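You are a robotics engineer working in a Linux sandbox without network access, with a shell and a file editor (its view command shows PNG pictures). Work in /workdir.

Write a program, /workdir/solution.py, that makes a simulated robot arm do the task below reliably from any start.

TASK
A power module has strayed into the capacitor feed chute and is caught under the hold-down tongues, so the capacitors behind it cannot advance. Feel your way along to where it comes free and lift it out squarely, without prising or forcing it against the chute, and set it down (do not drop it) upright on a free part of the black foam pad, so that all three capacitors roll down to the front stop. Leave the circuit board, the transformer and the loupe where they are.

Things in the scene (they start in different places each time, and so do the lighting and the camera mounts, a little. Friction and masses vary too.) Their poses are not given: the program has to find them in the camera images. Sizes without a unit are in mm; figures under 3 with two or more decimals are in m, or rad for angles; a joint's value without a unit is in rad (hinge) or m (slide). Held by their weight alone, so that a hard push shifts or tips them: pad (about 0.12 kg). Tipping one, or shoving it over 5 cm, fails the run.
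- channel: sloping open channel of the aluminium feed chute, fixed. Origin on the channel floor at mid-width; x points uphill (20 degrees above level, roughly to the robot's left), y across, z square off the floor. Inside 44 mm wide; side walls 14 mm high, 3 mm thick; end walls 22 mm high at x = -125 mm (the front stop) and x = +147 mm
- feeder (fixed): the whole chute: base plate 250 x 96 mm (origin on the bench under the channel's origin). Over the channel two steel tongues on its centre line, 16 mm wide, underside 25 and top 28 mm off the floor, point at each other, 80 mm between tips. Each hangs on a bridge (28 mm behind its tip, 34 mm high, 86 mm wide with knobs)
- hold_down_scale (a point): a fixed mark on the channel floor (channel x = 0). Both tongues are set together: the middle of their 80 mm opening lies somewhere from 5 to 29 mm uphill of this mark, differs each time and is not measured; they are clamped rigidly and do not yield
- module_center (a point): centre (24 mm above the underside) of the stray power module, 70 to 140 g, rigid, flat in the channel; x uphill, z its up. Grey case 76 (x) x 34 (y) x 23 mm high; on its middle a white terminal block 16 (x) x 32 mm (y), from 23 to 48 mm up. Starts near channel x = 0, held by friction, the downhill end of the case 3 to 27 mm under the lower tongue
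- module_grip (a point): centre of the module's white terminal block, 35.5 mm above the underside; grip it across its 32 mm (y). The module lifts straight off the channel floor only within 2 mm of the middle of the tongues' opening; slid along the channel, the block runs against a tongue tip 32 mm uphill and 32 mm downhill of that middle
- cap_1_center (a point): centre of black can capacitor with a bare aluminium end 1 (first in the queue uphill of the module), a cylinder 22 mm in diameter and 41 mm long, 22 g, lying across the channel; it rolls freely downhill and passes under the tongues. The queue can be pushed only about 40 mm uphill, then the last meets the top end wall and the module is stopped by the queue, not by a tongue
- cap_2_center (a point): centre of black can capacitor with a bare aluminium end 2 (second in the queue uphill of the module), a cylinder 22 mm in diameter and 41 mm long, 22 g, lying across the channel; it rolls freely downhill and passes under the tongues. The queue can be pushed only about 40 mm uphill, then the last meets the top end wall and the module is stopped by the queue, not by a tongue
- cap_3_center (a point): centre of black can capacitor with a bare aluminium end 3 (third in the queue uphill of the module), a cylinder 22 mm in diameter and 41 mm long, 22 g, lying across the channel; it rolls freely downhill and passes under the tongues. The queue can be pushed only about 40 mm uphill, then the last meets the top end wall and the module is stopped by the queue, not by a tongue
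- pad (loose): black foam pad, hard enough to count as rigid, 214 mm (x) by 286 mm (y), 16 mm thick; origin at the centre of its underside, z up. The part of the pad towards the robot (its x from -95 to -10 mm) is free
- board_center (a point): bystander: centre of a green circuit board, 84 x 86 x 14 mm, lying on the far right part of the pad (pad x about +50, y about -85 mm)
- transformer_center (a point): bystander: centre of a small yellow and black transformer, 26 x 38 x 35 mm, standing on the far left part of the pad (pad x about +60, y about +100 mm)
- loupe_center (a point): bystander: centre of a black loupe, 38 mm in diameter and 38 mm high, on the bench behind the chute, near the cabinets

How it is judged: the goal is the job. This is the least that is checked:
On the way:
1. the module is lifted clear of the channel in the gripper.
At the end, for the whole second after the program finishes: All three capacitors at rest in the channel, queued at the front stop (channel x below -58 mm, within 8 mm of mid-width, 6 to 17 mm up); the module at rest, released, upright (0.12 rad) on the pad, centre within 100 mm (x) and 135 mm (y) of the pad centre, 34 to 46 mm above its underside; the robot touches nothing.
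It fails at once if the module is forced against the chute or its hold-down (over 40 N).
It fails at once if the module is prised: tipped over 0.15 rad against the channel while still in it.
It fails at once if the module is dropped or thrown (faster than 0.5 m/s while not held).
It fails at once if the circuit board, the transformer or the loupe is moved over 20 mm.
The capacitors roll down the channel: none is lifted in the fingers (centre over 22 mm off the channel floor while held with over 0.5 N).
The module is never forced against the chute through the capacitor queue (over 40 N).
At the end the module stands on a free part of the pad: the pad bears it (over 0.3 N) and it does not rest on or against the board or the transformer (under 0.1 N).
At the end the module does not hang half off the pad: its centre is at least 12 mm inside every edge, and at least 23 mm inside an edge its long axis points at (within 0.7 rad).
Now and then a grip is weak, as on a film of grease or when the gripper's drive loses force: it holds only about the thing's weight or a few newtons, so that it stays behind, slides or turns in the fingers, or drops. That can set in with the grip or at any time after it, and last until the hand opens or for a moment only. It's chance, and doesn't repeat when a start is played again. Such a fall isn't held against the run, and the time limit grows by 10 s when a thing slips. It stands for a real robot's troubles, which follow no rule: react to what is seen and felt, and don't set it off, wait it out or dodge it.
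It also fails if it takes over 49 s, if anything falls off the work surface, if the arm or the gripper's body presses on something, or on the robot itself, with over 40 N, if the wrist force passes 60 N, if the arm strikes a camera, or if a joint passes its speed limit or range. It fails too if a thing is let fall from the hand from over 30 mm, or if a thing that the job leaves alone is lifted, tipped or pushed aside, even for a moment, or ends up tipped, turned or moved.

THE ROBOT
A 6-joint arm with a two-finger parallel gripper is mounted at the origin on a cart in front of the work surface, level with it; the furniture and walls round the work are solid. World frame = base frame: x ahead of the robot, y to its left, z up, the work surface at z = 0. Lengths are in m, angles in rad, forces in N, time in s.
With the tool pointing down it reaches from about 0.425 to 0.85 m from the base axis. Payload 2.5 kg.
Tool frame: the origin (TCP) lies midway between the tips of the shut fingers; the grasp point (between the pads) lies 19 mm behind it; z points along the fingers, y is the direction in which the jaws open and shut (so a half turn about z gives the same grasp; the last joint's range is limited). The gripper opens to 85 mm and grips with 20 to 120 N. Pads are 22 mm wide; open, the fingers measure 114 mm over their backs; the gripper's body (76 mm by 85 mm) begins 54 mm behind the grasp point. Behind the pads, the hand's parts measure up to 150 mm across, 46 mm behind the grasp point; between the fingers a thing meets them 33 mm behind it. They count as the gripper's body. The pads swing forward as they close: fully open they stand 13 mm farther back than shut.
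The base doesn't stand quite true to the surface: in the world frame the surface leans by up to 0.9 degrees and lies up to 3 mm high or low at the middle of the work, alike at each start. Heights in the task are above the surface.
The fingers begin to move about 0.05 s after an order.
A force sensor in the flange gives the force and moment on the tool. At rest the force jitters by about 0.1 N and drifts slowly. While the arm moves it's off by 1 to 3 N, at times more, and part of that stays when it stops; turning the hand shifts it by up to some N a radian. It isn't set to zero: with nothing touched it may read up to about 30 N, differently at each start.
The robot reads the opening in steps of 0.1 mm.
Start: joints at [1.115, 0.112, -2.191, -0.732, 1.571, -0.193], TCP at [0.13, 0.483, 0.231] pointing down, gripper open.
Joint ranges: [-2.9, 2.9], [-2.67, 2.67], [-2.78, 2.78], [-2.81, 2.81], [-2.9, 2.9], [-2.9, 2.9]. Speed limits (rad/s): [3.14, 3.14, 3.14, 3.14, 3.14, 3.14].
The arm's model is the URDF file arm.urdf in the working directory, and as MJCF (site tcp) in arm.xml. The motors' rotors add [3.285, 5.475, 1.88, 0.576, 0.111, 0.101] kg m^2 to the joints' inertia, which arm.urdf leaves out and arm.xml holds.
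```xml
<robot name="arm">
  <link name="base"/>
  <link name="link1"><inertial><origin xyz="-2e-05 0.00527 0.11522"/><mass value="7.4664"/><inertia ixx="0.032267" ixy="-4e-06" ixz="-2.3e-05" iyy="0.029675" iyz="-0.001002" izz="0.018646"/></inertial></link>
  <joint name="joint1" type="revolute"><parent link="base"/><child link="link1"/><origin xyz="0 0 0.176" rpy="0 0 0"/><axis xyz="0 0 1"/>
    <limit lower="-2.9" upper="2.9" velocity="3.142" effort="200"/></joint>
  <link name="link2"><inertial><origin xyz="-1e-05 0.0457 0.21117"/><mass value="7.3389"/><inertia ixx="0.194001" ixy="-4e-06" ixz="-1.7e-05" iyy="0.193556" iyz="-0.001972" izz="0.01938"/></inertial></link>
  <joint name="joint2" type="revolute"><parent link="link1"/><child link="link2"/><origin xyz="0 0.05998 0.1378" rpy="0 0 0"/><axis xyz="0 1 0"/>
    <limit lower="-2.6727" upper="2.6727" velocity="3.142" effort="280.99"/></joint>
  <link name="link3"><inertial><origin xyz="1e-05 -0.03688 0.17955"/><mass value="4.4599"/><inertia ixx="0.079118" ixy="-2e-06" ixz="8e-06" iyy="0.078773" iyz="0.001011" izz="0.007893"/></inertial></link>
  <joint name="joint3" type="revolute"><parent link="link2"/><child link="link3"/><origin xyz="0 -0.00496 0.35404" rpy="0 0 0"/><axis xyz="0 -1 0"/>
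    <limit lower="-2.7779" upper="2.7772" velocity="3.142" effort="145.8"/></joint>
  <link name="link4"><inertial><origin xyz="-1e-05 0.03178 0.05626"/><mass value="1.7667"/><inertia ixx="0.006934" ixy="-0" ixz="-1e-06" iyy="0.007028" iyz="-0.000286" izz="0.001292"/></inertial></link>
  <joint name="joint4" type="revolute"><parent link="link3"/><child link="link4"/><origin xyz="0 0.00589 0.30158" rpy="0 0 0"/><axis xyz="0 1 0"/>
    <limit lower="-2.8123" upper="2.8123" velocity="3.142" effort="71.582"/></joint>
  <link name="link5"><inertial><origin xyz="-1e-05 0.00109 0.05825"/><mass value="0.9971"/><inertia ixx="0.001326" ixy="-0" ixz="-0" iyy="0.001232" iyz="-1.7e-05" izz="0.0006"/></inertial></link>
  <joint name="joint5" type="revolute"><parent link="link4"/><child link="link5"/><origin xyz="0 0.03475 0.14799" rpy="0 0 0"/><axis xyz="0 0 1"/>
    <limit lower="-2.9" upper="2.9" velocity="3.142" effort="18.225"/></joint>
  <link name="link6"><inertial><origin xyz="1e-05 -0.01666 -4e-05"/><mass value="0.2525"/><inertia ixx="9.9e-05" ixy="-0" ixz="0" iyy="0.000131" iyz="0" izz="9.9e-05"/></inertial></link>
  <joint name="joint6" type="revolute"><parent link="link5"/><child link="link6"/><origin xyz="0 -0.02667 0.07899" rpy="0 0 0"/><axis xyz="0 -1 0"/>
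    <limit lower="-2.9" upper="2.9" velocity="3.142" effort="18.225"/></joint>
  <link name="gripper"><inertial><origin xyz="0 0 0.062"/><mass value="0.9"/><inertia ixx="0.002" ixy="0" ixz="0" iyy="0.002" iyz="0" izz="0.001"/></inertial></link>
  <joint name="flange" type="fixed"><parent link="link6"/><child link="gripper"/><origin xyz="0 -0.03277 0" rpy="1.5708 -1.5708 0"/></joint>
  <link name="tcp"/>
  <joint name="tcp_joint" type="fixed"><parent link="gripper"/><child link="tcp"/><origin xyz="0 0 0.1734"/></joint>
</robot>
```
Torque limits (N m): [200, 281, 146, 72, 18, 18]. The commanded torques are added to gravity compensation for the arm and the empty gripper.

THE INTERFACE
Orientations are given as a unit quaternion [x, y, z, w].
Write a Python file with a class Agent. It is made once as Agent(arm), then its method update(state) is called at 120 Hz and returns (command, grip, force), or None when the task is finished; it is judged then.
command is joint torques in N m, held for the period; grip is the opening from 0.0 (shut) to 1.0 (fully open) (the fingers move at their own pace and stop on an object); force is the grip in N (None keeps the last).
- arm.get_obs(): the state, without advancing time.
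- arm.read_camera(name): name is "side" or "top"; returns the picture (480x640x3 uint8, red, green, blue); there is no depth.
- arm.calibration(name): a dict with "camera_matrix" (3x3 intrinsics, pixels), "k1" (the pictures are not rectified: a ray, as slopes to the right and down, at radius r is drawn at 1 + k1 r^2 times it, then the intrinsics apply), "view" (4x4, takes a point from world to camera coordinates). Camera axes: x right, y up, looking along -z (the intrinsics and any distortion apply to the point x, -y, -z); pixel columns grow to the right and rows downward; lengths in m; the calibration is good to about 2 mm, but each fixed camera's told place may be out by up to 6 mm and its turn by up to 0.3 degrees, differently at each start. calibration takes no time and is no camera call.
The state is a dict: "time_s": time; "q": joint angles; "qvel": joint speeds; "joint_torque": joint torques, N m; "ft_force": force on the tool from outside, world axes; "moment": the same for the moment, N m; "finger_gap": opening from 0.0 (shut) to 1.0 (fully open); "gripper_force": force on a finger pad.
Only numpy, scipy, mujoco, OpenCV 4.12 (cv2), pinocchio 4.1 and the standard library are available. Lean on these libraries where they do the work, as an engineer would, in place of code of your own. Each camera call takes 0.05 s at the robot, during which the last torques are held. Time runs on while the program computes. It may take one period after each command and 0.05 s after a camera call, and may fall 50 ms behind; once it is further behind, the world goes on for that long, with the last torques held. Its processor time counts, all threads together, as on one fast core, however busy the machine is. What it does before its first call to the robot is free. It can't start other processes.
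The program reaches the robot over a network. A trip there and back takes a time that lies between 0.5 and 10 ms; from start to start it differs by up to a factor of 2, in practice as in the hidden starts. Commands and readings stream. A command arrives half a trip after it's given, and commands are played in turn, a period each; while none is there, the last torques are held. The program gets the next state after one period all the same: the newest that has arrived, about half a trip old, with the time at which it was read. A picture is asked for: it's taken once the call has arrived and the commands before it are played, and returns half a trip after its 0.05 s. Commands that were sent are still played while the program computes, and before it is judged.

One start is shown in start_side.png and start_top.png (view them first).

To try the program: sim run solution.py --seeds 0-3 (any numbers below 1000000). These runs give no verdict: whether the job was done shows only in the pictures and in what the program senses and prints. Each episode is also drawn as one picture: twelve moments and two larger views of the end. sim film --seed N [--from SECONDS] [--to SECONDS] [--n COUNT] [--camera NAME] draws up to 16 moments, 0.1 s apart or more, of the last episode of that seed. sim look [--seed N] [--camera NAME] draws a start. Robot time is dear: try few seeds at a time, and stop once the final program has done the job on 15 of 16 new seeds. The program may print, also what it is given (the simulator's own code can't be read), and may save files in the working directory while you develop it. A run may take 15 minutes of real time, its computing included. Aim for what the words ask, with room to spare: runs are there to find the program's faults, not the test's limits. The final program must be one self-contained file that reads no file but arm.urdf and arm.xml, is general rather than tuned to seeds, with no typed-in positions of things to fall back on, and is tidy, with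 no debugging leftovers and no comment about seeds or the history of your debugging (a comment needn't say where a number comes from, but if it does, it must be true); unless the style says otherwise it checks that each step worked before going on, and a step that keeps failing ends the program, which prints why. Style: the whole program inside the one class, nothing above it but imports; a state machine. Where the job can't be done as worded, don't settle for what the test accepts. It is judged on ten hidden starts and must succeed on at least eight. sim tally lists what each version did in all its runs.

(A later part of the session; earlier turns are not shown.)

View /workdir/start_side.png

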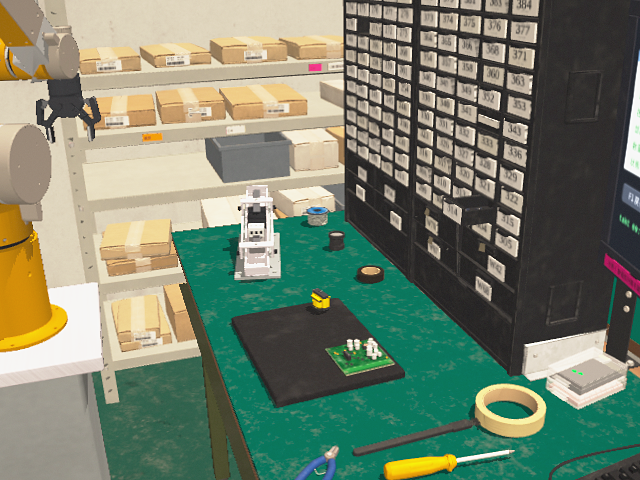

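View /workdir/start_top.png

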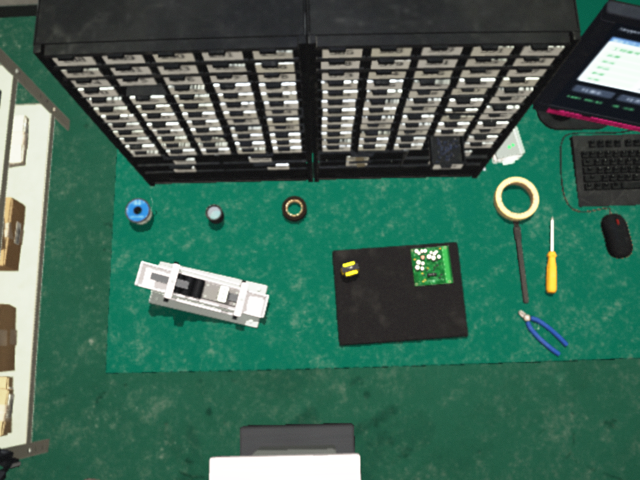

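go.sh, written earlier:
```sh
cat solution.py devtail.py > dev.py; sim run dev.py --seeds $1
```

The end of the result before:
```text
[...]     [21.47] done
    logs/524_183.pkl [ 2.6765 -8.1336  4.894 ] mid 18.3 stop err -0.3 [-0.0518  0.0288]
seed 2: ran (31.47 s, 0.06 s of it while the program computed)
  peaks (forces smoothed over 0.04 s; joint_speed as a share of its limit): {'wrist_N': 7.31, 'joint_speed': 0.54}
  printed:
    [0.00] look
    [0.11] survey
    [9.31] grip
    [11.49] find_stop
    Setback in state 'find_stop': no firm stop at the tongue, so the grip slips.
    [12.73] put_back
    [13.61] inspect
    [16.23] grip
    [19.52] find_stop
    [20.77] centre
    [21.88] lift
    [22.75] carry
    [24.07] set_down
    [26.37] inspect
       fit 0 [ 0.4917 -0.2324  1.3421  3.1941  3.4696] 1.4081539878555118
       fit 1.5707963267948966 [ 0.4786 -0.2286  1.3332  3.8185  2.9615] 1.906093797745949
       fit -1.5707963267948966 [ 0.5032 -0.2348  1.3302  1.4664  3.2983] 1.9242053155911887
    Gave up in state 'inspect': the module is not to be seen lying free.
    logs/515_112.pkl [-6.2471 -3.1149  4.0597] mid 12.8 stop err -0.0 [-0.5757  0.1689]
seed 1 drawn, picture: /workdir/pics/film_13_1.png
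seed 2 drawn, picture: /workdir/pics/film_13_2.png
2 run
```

```bash
cd /workdir; python plot.py logs/515_112.pkl 10 27; python - <<'E'
from plot import *
D,L,G=load('logs/515_112.pkl');P=D['pics'];print([(p[:2]) for p in P])
T=[]
for a,b,(y,x) in((P[0],P[4],(260,350)),(P[1],P[5],(270,250))):
    d=cv2.subtract(b[2][...,0],a[2][...,0])>30
    T.append(np.hstack([cv2.resize(i[y:y+100,x:x+120],None,fx=6,fy=6,interpolation=0) for i in (b[2][...,::-1],np.dstack([d*255]*3).astype(np.uint8))]))
cv2.imwrite('/tmp/A.png',np.vstack(T))
E
```

View /tmp/P.png

View /tmp/A.png

View /workdir/pics/film_13_2.png

```text
[(0.0, 'top'), (0.0, 'side'), (16.225, 'top'), (16.225, 'side'), (29.9167, 'top'), (29.9167, 'side'), (29.9167, 'top'), (29.9167, 'side')]
```

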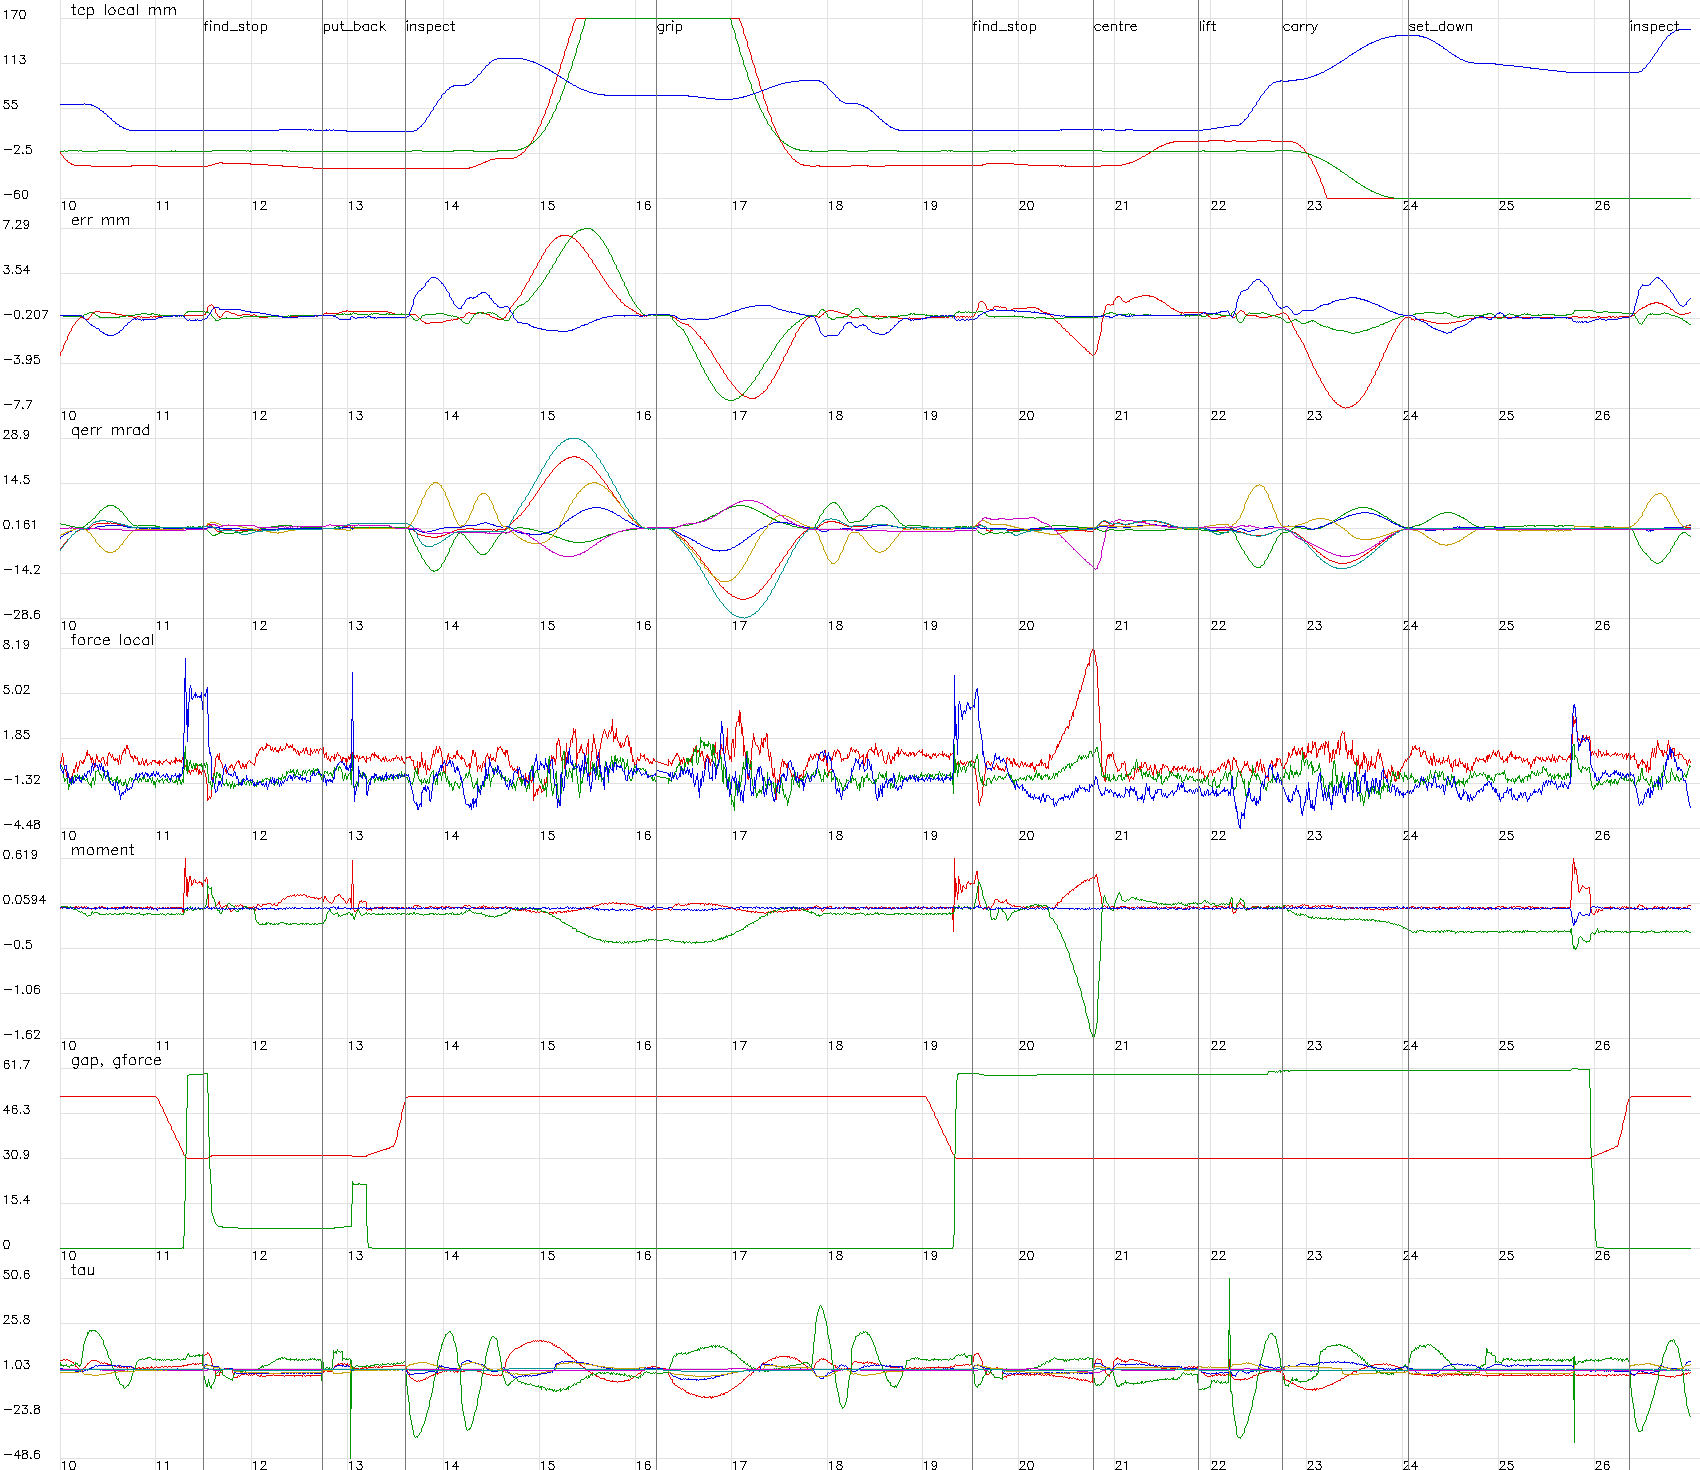

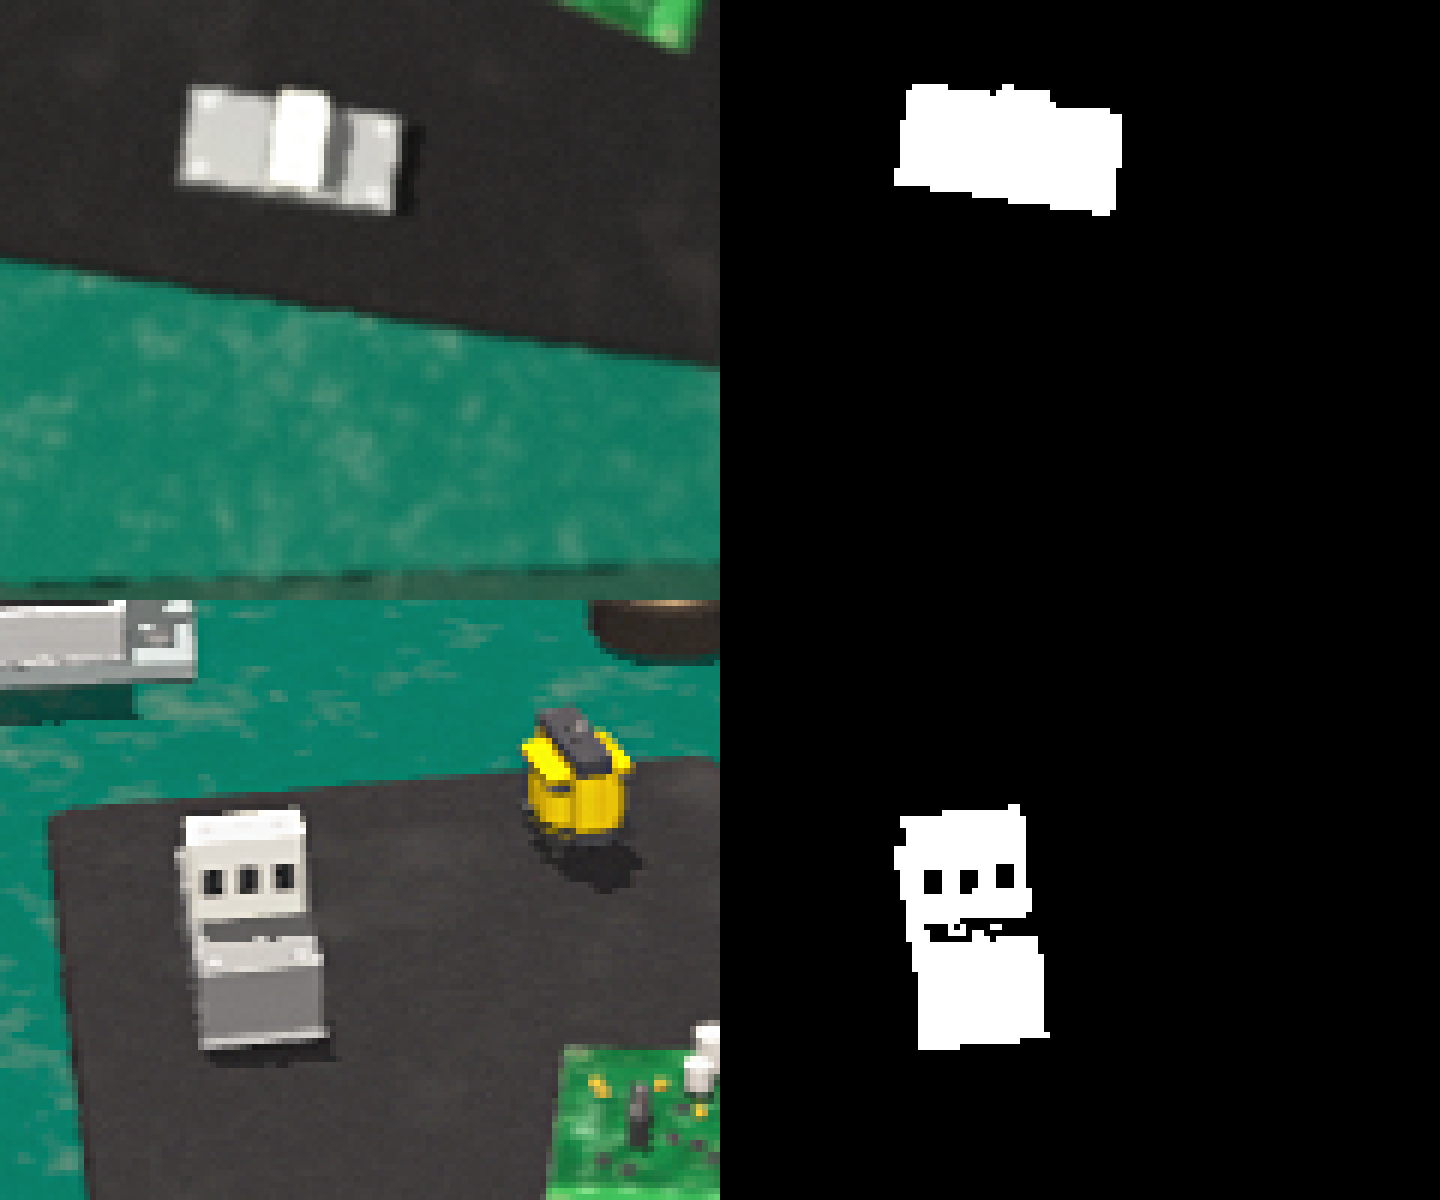

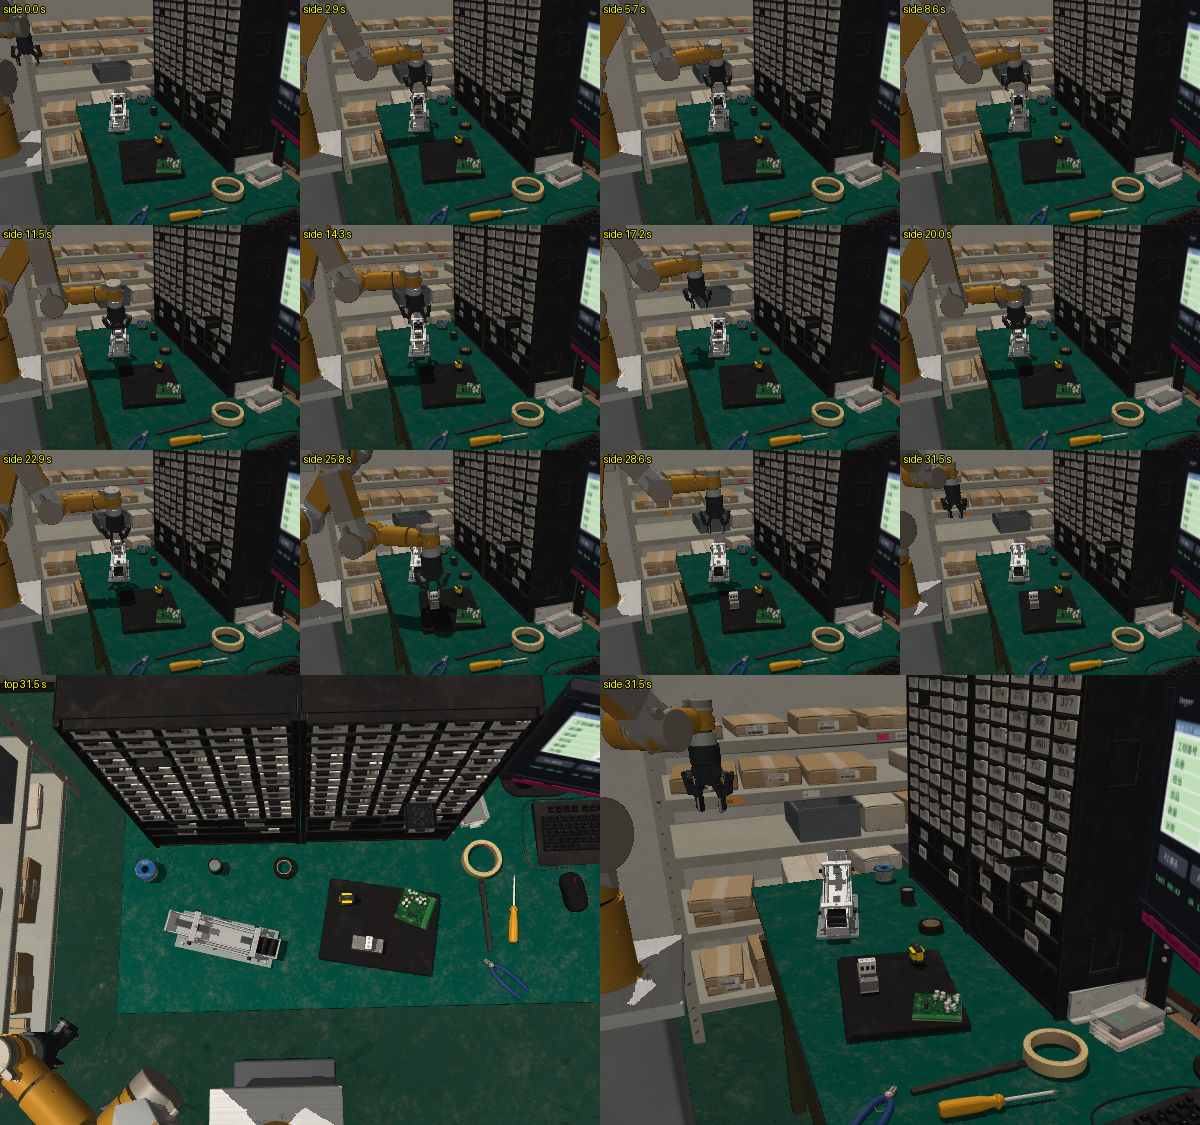

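```bash
cd /workdir; python - <<'E'
s=open('solution.py').read()
def rep(a,b):
    global s
    assert s.count(a)==1,(a,s.count(a)); s=s.replace(a,b)
rep('''        new = {name: cv2.subtract(picture[..., 0], self.first_pictures[name][..., 0]) > 30
               for name, picture in pictures.items()}
''','''        new = {}
        for name, picture in pictures.items():
            brighter = cv2.subtract(picture[..., 0], self.first_pictures[name][..., 0]) > 30
            solid = cv2.morphologyEx(brighter.astype(np.uint8), cv2.MORPH_OPEN, np.ones((2, 2)), anchor=None)
            new[name] = cv2.morphologyEx(solid, cv2.MORPH_CLOSE, np.ones((7, 7)))
'''.replace("np.ones((2, 2)), anchor=None","np.ones((3, 3))"))
rep("FIRM_GRIP, LIGHT_GRIP = 60.0, 20.0","LIGHT_GRIP, FIRM_GRIP, HARD_GRIP = 20.0, 60.0, 120.0")
rep('''                if self.holding and self.gap < self.BLOCK_WIDTH - 0.008:
                    self.holding = False
                    raise self.Setback("the module has slipped out of the fingers", "inspect")
''','''                self.watch_grip()
''')
rep('''    # ------------------------------------------------------------------ states
''','''    def watch_grip(self):
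        """Notice a lost module or a sagging grip while the module is in the hand."""
        if not self.holding:
            return
        if self.gap < self.BLOCK_WIDTH - 0.008:
            self.holding = False
            raise self.Setback("the module has slipped out of the fingers", "inspect")
        if self.obs["gripper_force"] < self.FIRM_GRIP / 2:
            queue_held_back = self.local(self.tcp)[2] < self.GRIP_HEIGHT + 0.010
            if self.state in ("find_stop", "centre", "lift") and queue_held_back:
                raise self.Setback("the grip has lost its force", "put_back")
            if self.force_order < self.HARD_GRIP and self.state != "put_back":
                print(f"The grip sags in state '{self.state}': gripping harder.")
                self.force_order = self.HARD_GRIP

    # ------------------------------------------------------------------ states
''')
rep("self.standing + 0.05 * self.UP","self.standing + 0.03 * self.UP")
rep("self.goal + 0.058 * z","self.goal + 0.055 * z")
open('solution.py','w').write(s)
E
cat > tm.py <<'E'
import sys,glob
exec(open('tv.py').read().split('for k')[0])
for f in sys.argv[1:]:
    D=pickle.load(open(f,'rb'));P=D['pics']
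    a=Agent(Arm({n:(None,c) for n,c in D['cams'].items()}));a.__dict__.update(D['v']);a.first_pictures={p[1]:p[2] for p in P[:2]}
    pics={p[1]:p[2] for p in P[-2:]};print(f,a.capacitor_run(pics['top'],.018),a.middle-.082,a.queue_is_at_front_stop(pics['top']))
    try: o,R=a.find_loose_module(pics);print(a.on_pad(o),R[2,2])
    except Exception as e: print(repr(e))
E
python tm.py logs/515_112.pkl logs/524_183.pkl; sh go.sh 3-10
```

```text
logs/515_112.pkl (np.float64(-0.1238), np.float64(-0.07419999999999996)) -0.06919999999999983 True
   fit 0 [ 0.4917 -0.2324  1.3664  3.3334  3.4445] 0.5057922805440093
   fit 1.5707963267948966 [ 0.478  -0.2297  1.4149  3.1131  3.0605] 1.498401708967913
   fit -1.5707963267948966 [ 0.5036 -0.2341  1.4013  2.3763  3.1538] 1.5828859625768033
[-0.0507  0.0272] 1.0
logs/524_183.pkl (np.float64(-0.1243), np.float64(-0.06819999999999996)) -0.06369999999999983 True
   fit 0 [ 0.4567 -0.2515  1.522  -5.3868 -1.7442] 0.4717567732479756
   fit 1.5707963267948966 [ 0.443  -0.2507  1.5811 -5.7945 -2.5389] 1.8880670360928915
   fit -1.5707963267948966 [ 0.4691 -0.2516  1.4738 -8.3947 -2.184 ] 1.8651032244494423
[-0.0517  0.0288] 1.0
seed 3: ran (22.13 s, 0.05 s of it while the program computed)
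  peaks (forces smoothed over 0.04 s; joint_speed as a share of its limit): {'wrist_N': 7.35, 'joint_speed': 0.54}
  printed:
    [0.00] look
    [0.11] survey
    [8.40] grip
    [10.55] find_stop
    [11.78] centre
    [12.88] lift
    [13.73] carry
    [15.12] set_down
    [16.98] inspect
       fit 0 [ 0.4511 -0.2614  1.4127 -0.165   1.9154] 0.5014479917474784
       fit 1.5707963267948966 [ 0.4379 -0.2578  1.3293 -0.0991  1.4522] 1.863828207816899
       fit -1.5707963267948966 [ 0.4646 -0.2623  1.4453 -0.2274  0.9511] 1.7036996915844647
    The module stands on the pad and the capacitors are at the front stop.
    [20.57] done
    logs/497_99.pkl [-0.3485  3.4438  4.6811] mid 23.3 stop err -0.5 [-0.05    0.0271]
seed 4: ran (22.22 s, 0.05 s of it while the program computed)
  peaks (forces smoothed over 0.04 s; joint_speed as a share of its limit): {'wrist_N': 6.77, 'joint_speed': 0.48}
  printed:
    [0.00] look
    [0.11] survey
    [8.41] grip
    [10.55] find_stop
    [11.76] centre
    [12.86] lift
    [13.72] carry
    [15.17] set_down
    [17.05] inspect
       fit 0 [ 0.4767 -0.2537  1.3959 -2.7859  0.5835] 0.6249324205986441
       fit 1.5707963267948966 [ 0.463  -0.2513  1.4724 -3.9816 -0.0197] 1.553834408145816
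       fit -1.5707963267948966 [ 0.4894 -0.2549  1.4594 -2.5571 -0.2418] 1.6012841979232944
       fit 0 [ 0.157   0.3139  1.5268 68.7154 37.2871] 2.7543912384401557
       fit 1.5707963267948966 [ 0.1415  0.3131  1.6054 62.5413 30.8505] 2.0370025469246675
       fit -1.5707963267948966 [ 0.1767  0.3257  2.1712 57.9761 35.12  ] 3.0058155165307787
    The module stands on the pad and the capacitors are at the front stop.
    [20.67] done
    logs/552_132.pkl [ 3.9881 -0.188   4.1211] mid 25.8 stop err 0.4 [-0.0529  0.03  ]
seed 5: ran (22.63 s)
  peaks (forces smoothed over 0.04 s; joint_speed as a share of its limit): {'wrist_N': 6.71, 'joint_speed': 0.49}
  printed:
    [0.00] look
    [0.11] survey
    [8.82] grip
    [11.02] find_stop
    [12.24] centre
    [13.34] lift
    [14.21] carry
    [15.68] set_down
    [17.55] inspect
       fit 0 [ 0.4451 -0.2544  1.3828  2.0901  3.791 ] 0.47990005194831076
       fit 1.5707963267948966 [ 0.432  -0.2503  1.3246  1.656   3.2243] 1.598732392471756
       fit -1.5707963267948966 [ 0.4578 -0.256   1.4219  1.6403  3.3274] 1.6356190221472846
    The module stands on the pad and the capacitors are at the front stop.
    [21.12] done
    logs/547_160.pkl [-0.7578  0.9776  4.4361] mid 5.8 stop err 0.7 [-0.0527  0.0289]
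seed 6: ran (22.42 s)
  peaks (forces smoothed over 0.04 s; joint_speed as a share of its limit): {'wrist_N': 6.35, 'joint_speed': 0.48}
  printed:
    [0.00] look
    [0.11] survey
    [8.74] grip
    [10.90] find_stop
    [12.05] centre
    [13.15] lift
    [14.01] carry
    [15.38] set_down
    [17.30] inspect
       fit 0 [ 0.5133 -0.2475  1.4584 -0.0132  4.5712] 0.847972165310497
       fit 1.5707963267948966 [ 0.4995 -0.2461  1.5163 -2.2135  4.4232] 1.4777725327560285
       fit -1.5707963267948966 [ 0.5253 -0.2478  1.4754 -0.2928  3.7643] 1.5745233657013762
    The module stands on the pad and the capacitors are at the front stop.
    [20.92] done
    logs/530_113.pkl [-0.8235  0.9924  4.2763] mid 21.8 stop err 0.2 [-0.0487  0.0273]
seed 7: ran (22.35 s, 0.05 s of it while the program computed)
  peaks (forces smoothed over 0.04 s; joint_speed as a share of its limit): {'wrist_N': 6.98, 'joint_speed': 0.57}
  printed:
    [0.00] look
    [0.11] survey
    [8.78] grip
    [10.93] find_stop
    [12.17] centre
    [13.27] lift
    [14.12] carry
    The grip sags in state 'carry': gripping harder.
    [15.61] set_down
    [17.27] inspect
       fit 0 [ 0.4599 -0.2386  1.6363  4.254   2.1354] 1.6248216522105274
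       fit 1.5707963267948966 [ 0.4463 -0.2385  1.6546  1.4854  6.7994] 2.077005442670687
       fit -1.5707963267948966 [ 0.4723 -0.2374  1.5715  2.6269  2.163 ] 2.0214148851095404
    Gave up in state 'inspect': the module is not to be seen lying free.
    logs/537_171.pkl [-1.7589 -1.9576  4.1841] mid 24.8 stop err -0.0 [-0.4756  0.3223]
seed 8: ran (22.62 s, 0.07 s of it while the program computed)
  peaks (forces smoothed over 0.04 s; joint_speed as a share of its limit): {'wrist_N': 7.29, 'joint_speed': 0.56}
  printed:
    [0.00] look
    [0.11] survey
    [8.57] grip
    [10.78] find_stop
    [12.00] centre
    [13.10] lift
    [13.97] carry
    [15.47] set_down
    [17.38] inspect
       fit 0 [ 0.4996 -0.265   1.4882 -1.1988  0.0632] 0.6334556378446734
       fit 1.5707963267948966 [ 0.4851 -0.2638  1.5507 -3.3656 -0.201 ] 1.6954912479998219
       fit -1.5707963267948966 [ 0.5115 -0.2658  1.4812 -2.7602 -0.7644] 1.819569109571383
    The module stands on the pad and the capacitors are at the front stop.
    [21.04] done
    logs/514_177.pkl [-1.1235  0.8803  4.8834] mid 7.8 stop err 0.4 [-0.0514  0.0267]
seed 9: ran (23.23 s, 0.05 s of it while the program computed)
  peaks (forces smoothed over 0.04 s; joint_speed as a share of its limit): {'wrist_N': 6.82, 'joint_speed': 0.56}
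  printed:
    [0.00] look
    [0.11] survey
    [9.57] grip
    [11.78] find_stop
    [12.96] centre
    [14.06] lift
    [14.92] carry
    [16.25] set_down
    [18.12] inspect
       fit 0 [ 0.4893 -0.235   1.6886  7.2073  1.0018] 1.0016628282991702
       fit 1.5707963267948966 [ 0.4753 -0.2368  1.7423  5.0498  1.238 ] 1.7956378801767343
       fit -1.5707963267948966 [ 0.5012 -0.234   1.5983  4.2858  0.6521] 1.675774029525779
       fit 0 [  0.2022   0.6188   0.1916  83.0699 -10.9059] 3.332116775103554
       fit 1.5707963267948966 [ 0.231   0.6405  0.9056 90.8314 -2.9441] 2.1573634798846526
       fit -1.5707963267948966 [ 0.2046  0.6389 -1.2924 85.9626 -7.6739] 2.4125410282510664
    The module stands on the pad and the capacitors are at the front stop.
    [21.68] done
    logs/561_111.pkl [-9.7958 -2.925   4.1657] mid 5.8 stop err 0.5 [-0.0535  0.0279]
seed 10: ran (22.95 s)
  peaks (forces smoothed over 0.04 s; joint_speed as a share of its limit): {'wrist_N': 6.8, 'joint_speed': 0.54}
  printed:
    [0.00] look
    [0.11] survey
    [9.06] grip
    [11.23] find_stop
    [12.46] centre
    [13.56] lift
    [14.43] carry
    [15.86] set_down
    [17.73] inspect
       fit 0 [ 0.4691 -0.2846  1.6967  2.0288  4.3194] 0.37361618872233565
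       fit 1.5707963267948966 [ 0.4546 -0.2858  1.7081  2.2761  2.9707] 2.0171426073594976
       fit -1.5707963267948966 [ 0.4813 -0.283   1.5782 -2.524   4.0073] 1.780505563242779
    The module stands on the pad and the capacitors are at the front stop.
    [21.44] done
    logs/559_103.pkl [-1.2673 -2.1222  3.9302] mid 15.3 stop err -0.2 [-0.0525  0.0296]
seed 3 drawn, picture: /workdir/pics/film_21_3.png
seed 4 drawn, picture: /workdir/pics/film_21_4.png
seed 5 drawn, picture: /workdir/pics/film_21_5.png
seed 6 drawn, picture: /workdir/pics/film_21_6.png
seed 7 drawn, picture: /workdir/pics/film_21_7.png
seed 8 drawn, picture: /workdir/pics/film_21_8.png
seed 9 drawn, picture: /workdir/pics/film_21_9.png
seed 10 drawn, picture: /workdir/pics/film_21_10.png
8 run
```

```bash
cd /workdir; python plot.py logs/537_171.pkl 12.5 18; cat > masks.py <<'E'
import sys
exec(open('tv.py').read().split('for k')[0])
T=[]
for f in sys.argv[1:]:
    D=pickle.load(open(f,'rb'));P=D['pics']
    a=Agent(Arm({n:(None,c) for n,c in D['cams'].items()}));a.__dict__.update(D['v']);row=[]
    spot=a.pad_origin+a.pad_axes@[-.052,.03,.035]
    for p0,p1 in zip(P[:2],P[-2:]):
        x,y=a.project(p0[1],spot).astype(int)-35;d=cv2.subtract(p1[2][...,0],p0[2][...,0])>30
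        row+=[cv2.resize(i[y:y+70,x:x+70],None,fx=5,fy=5,interpolation=0) for i in (p1[2][...,::-1],np.dstack([d*255]*3).astype(np.uint8))]
    T.append(np.hstack(row))
cv2.imwrite('/tmp/A.png',np.vstack(T))
E
python masks.py logs/537_171.pkl logs/561_111.pkl logs/530_113.pkl
```

View /tmp/A.png

View /tmp/P.png

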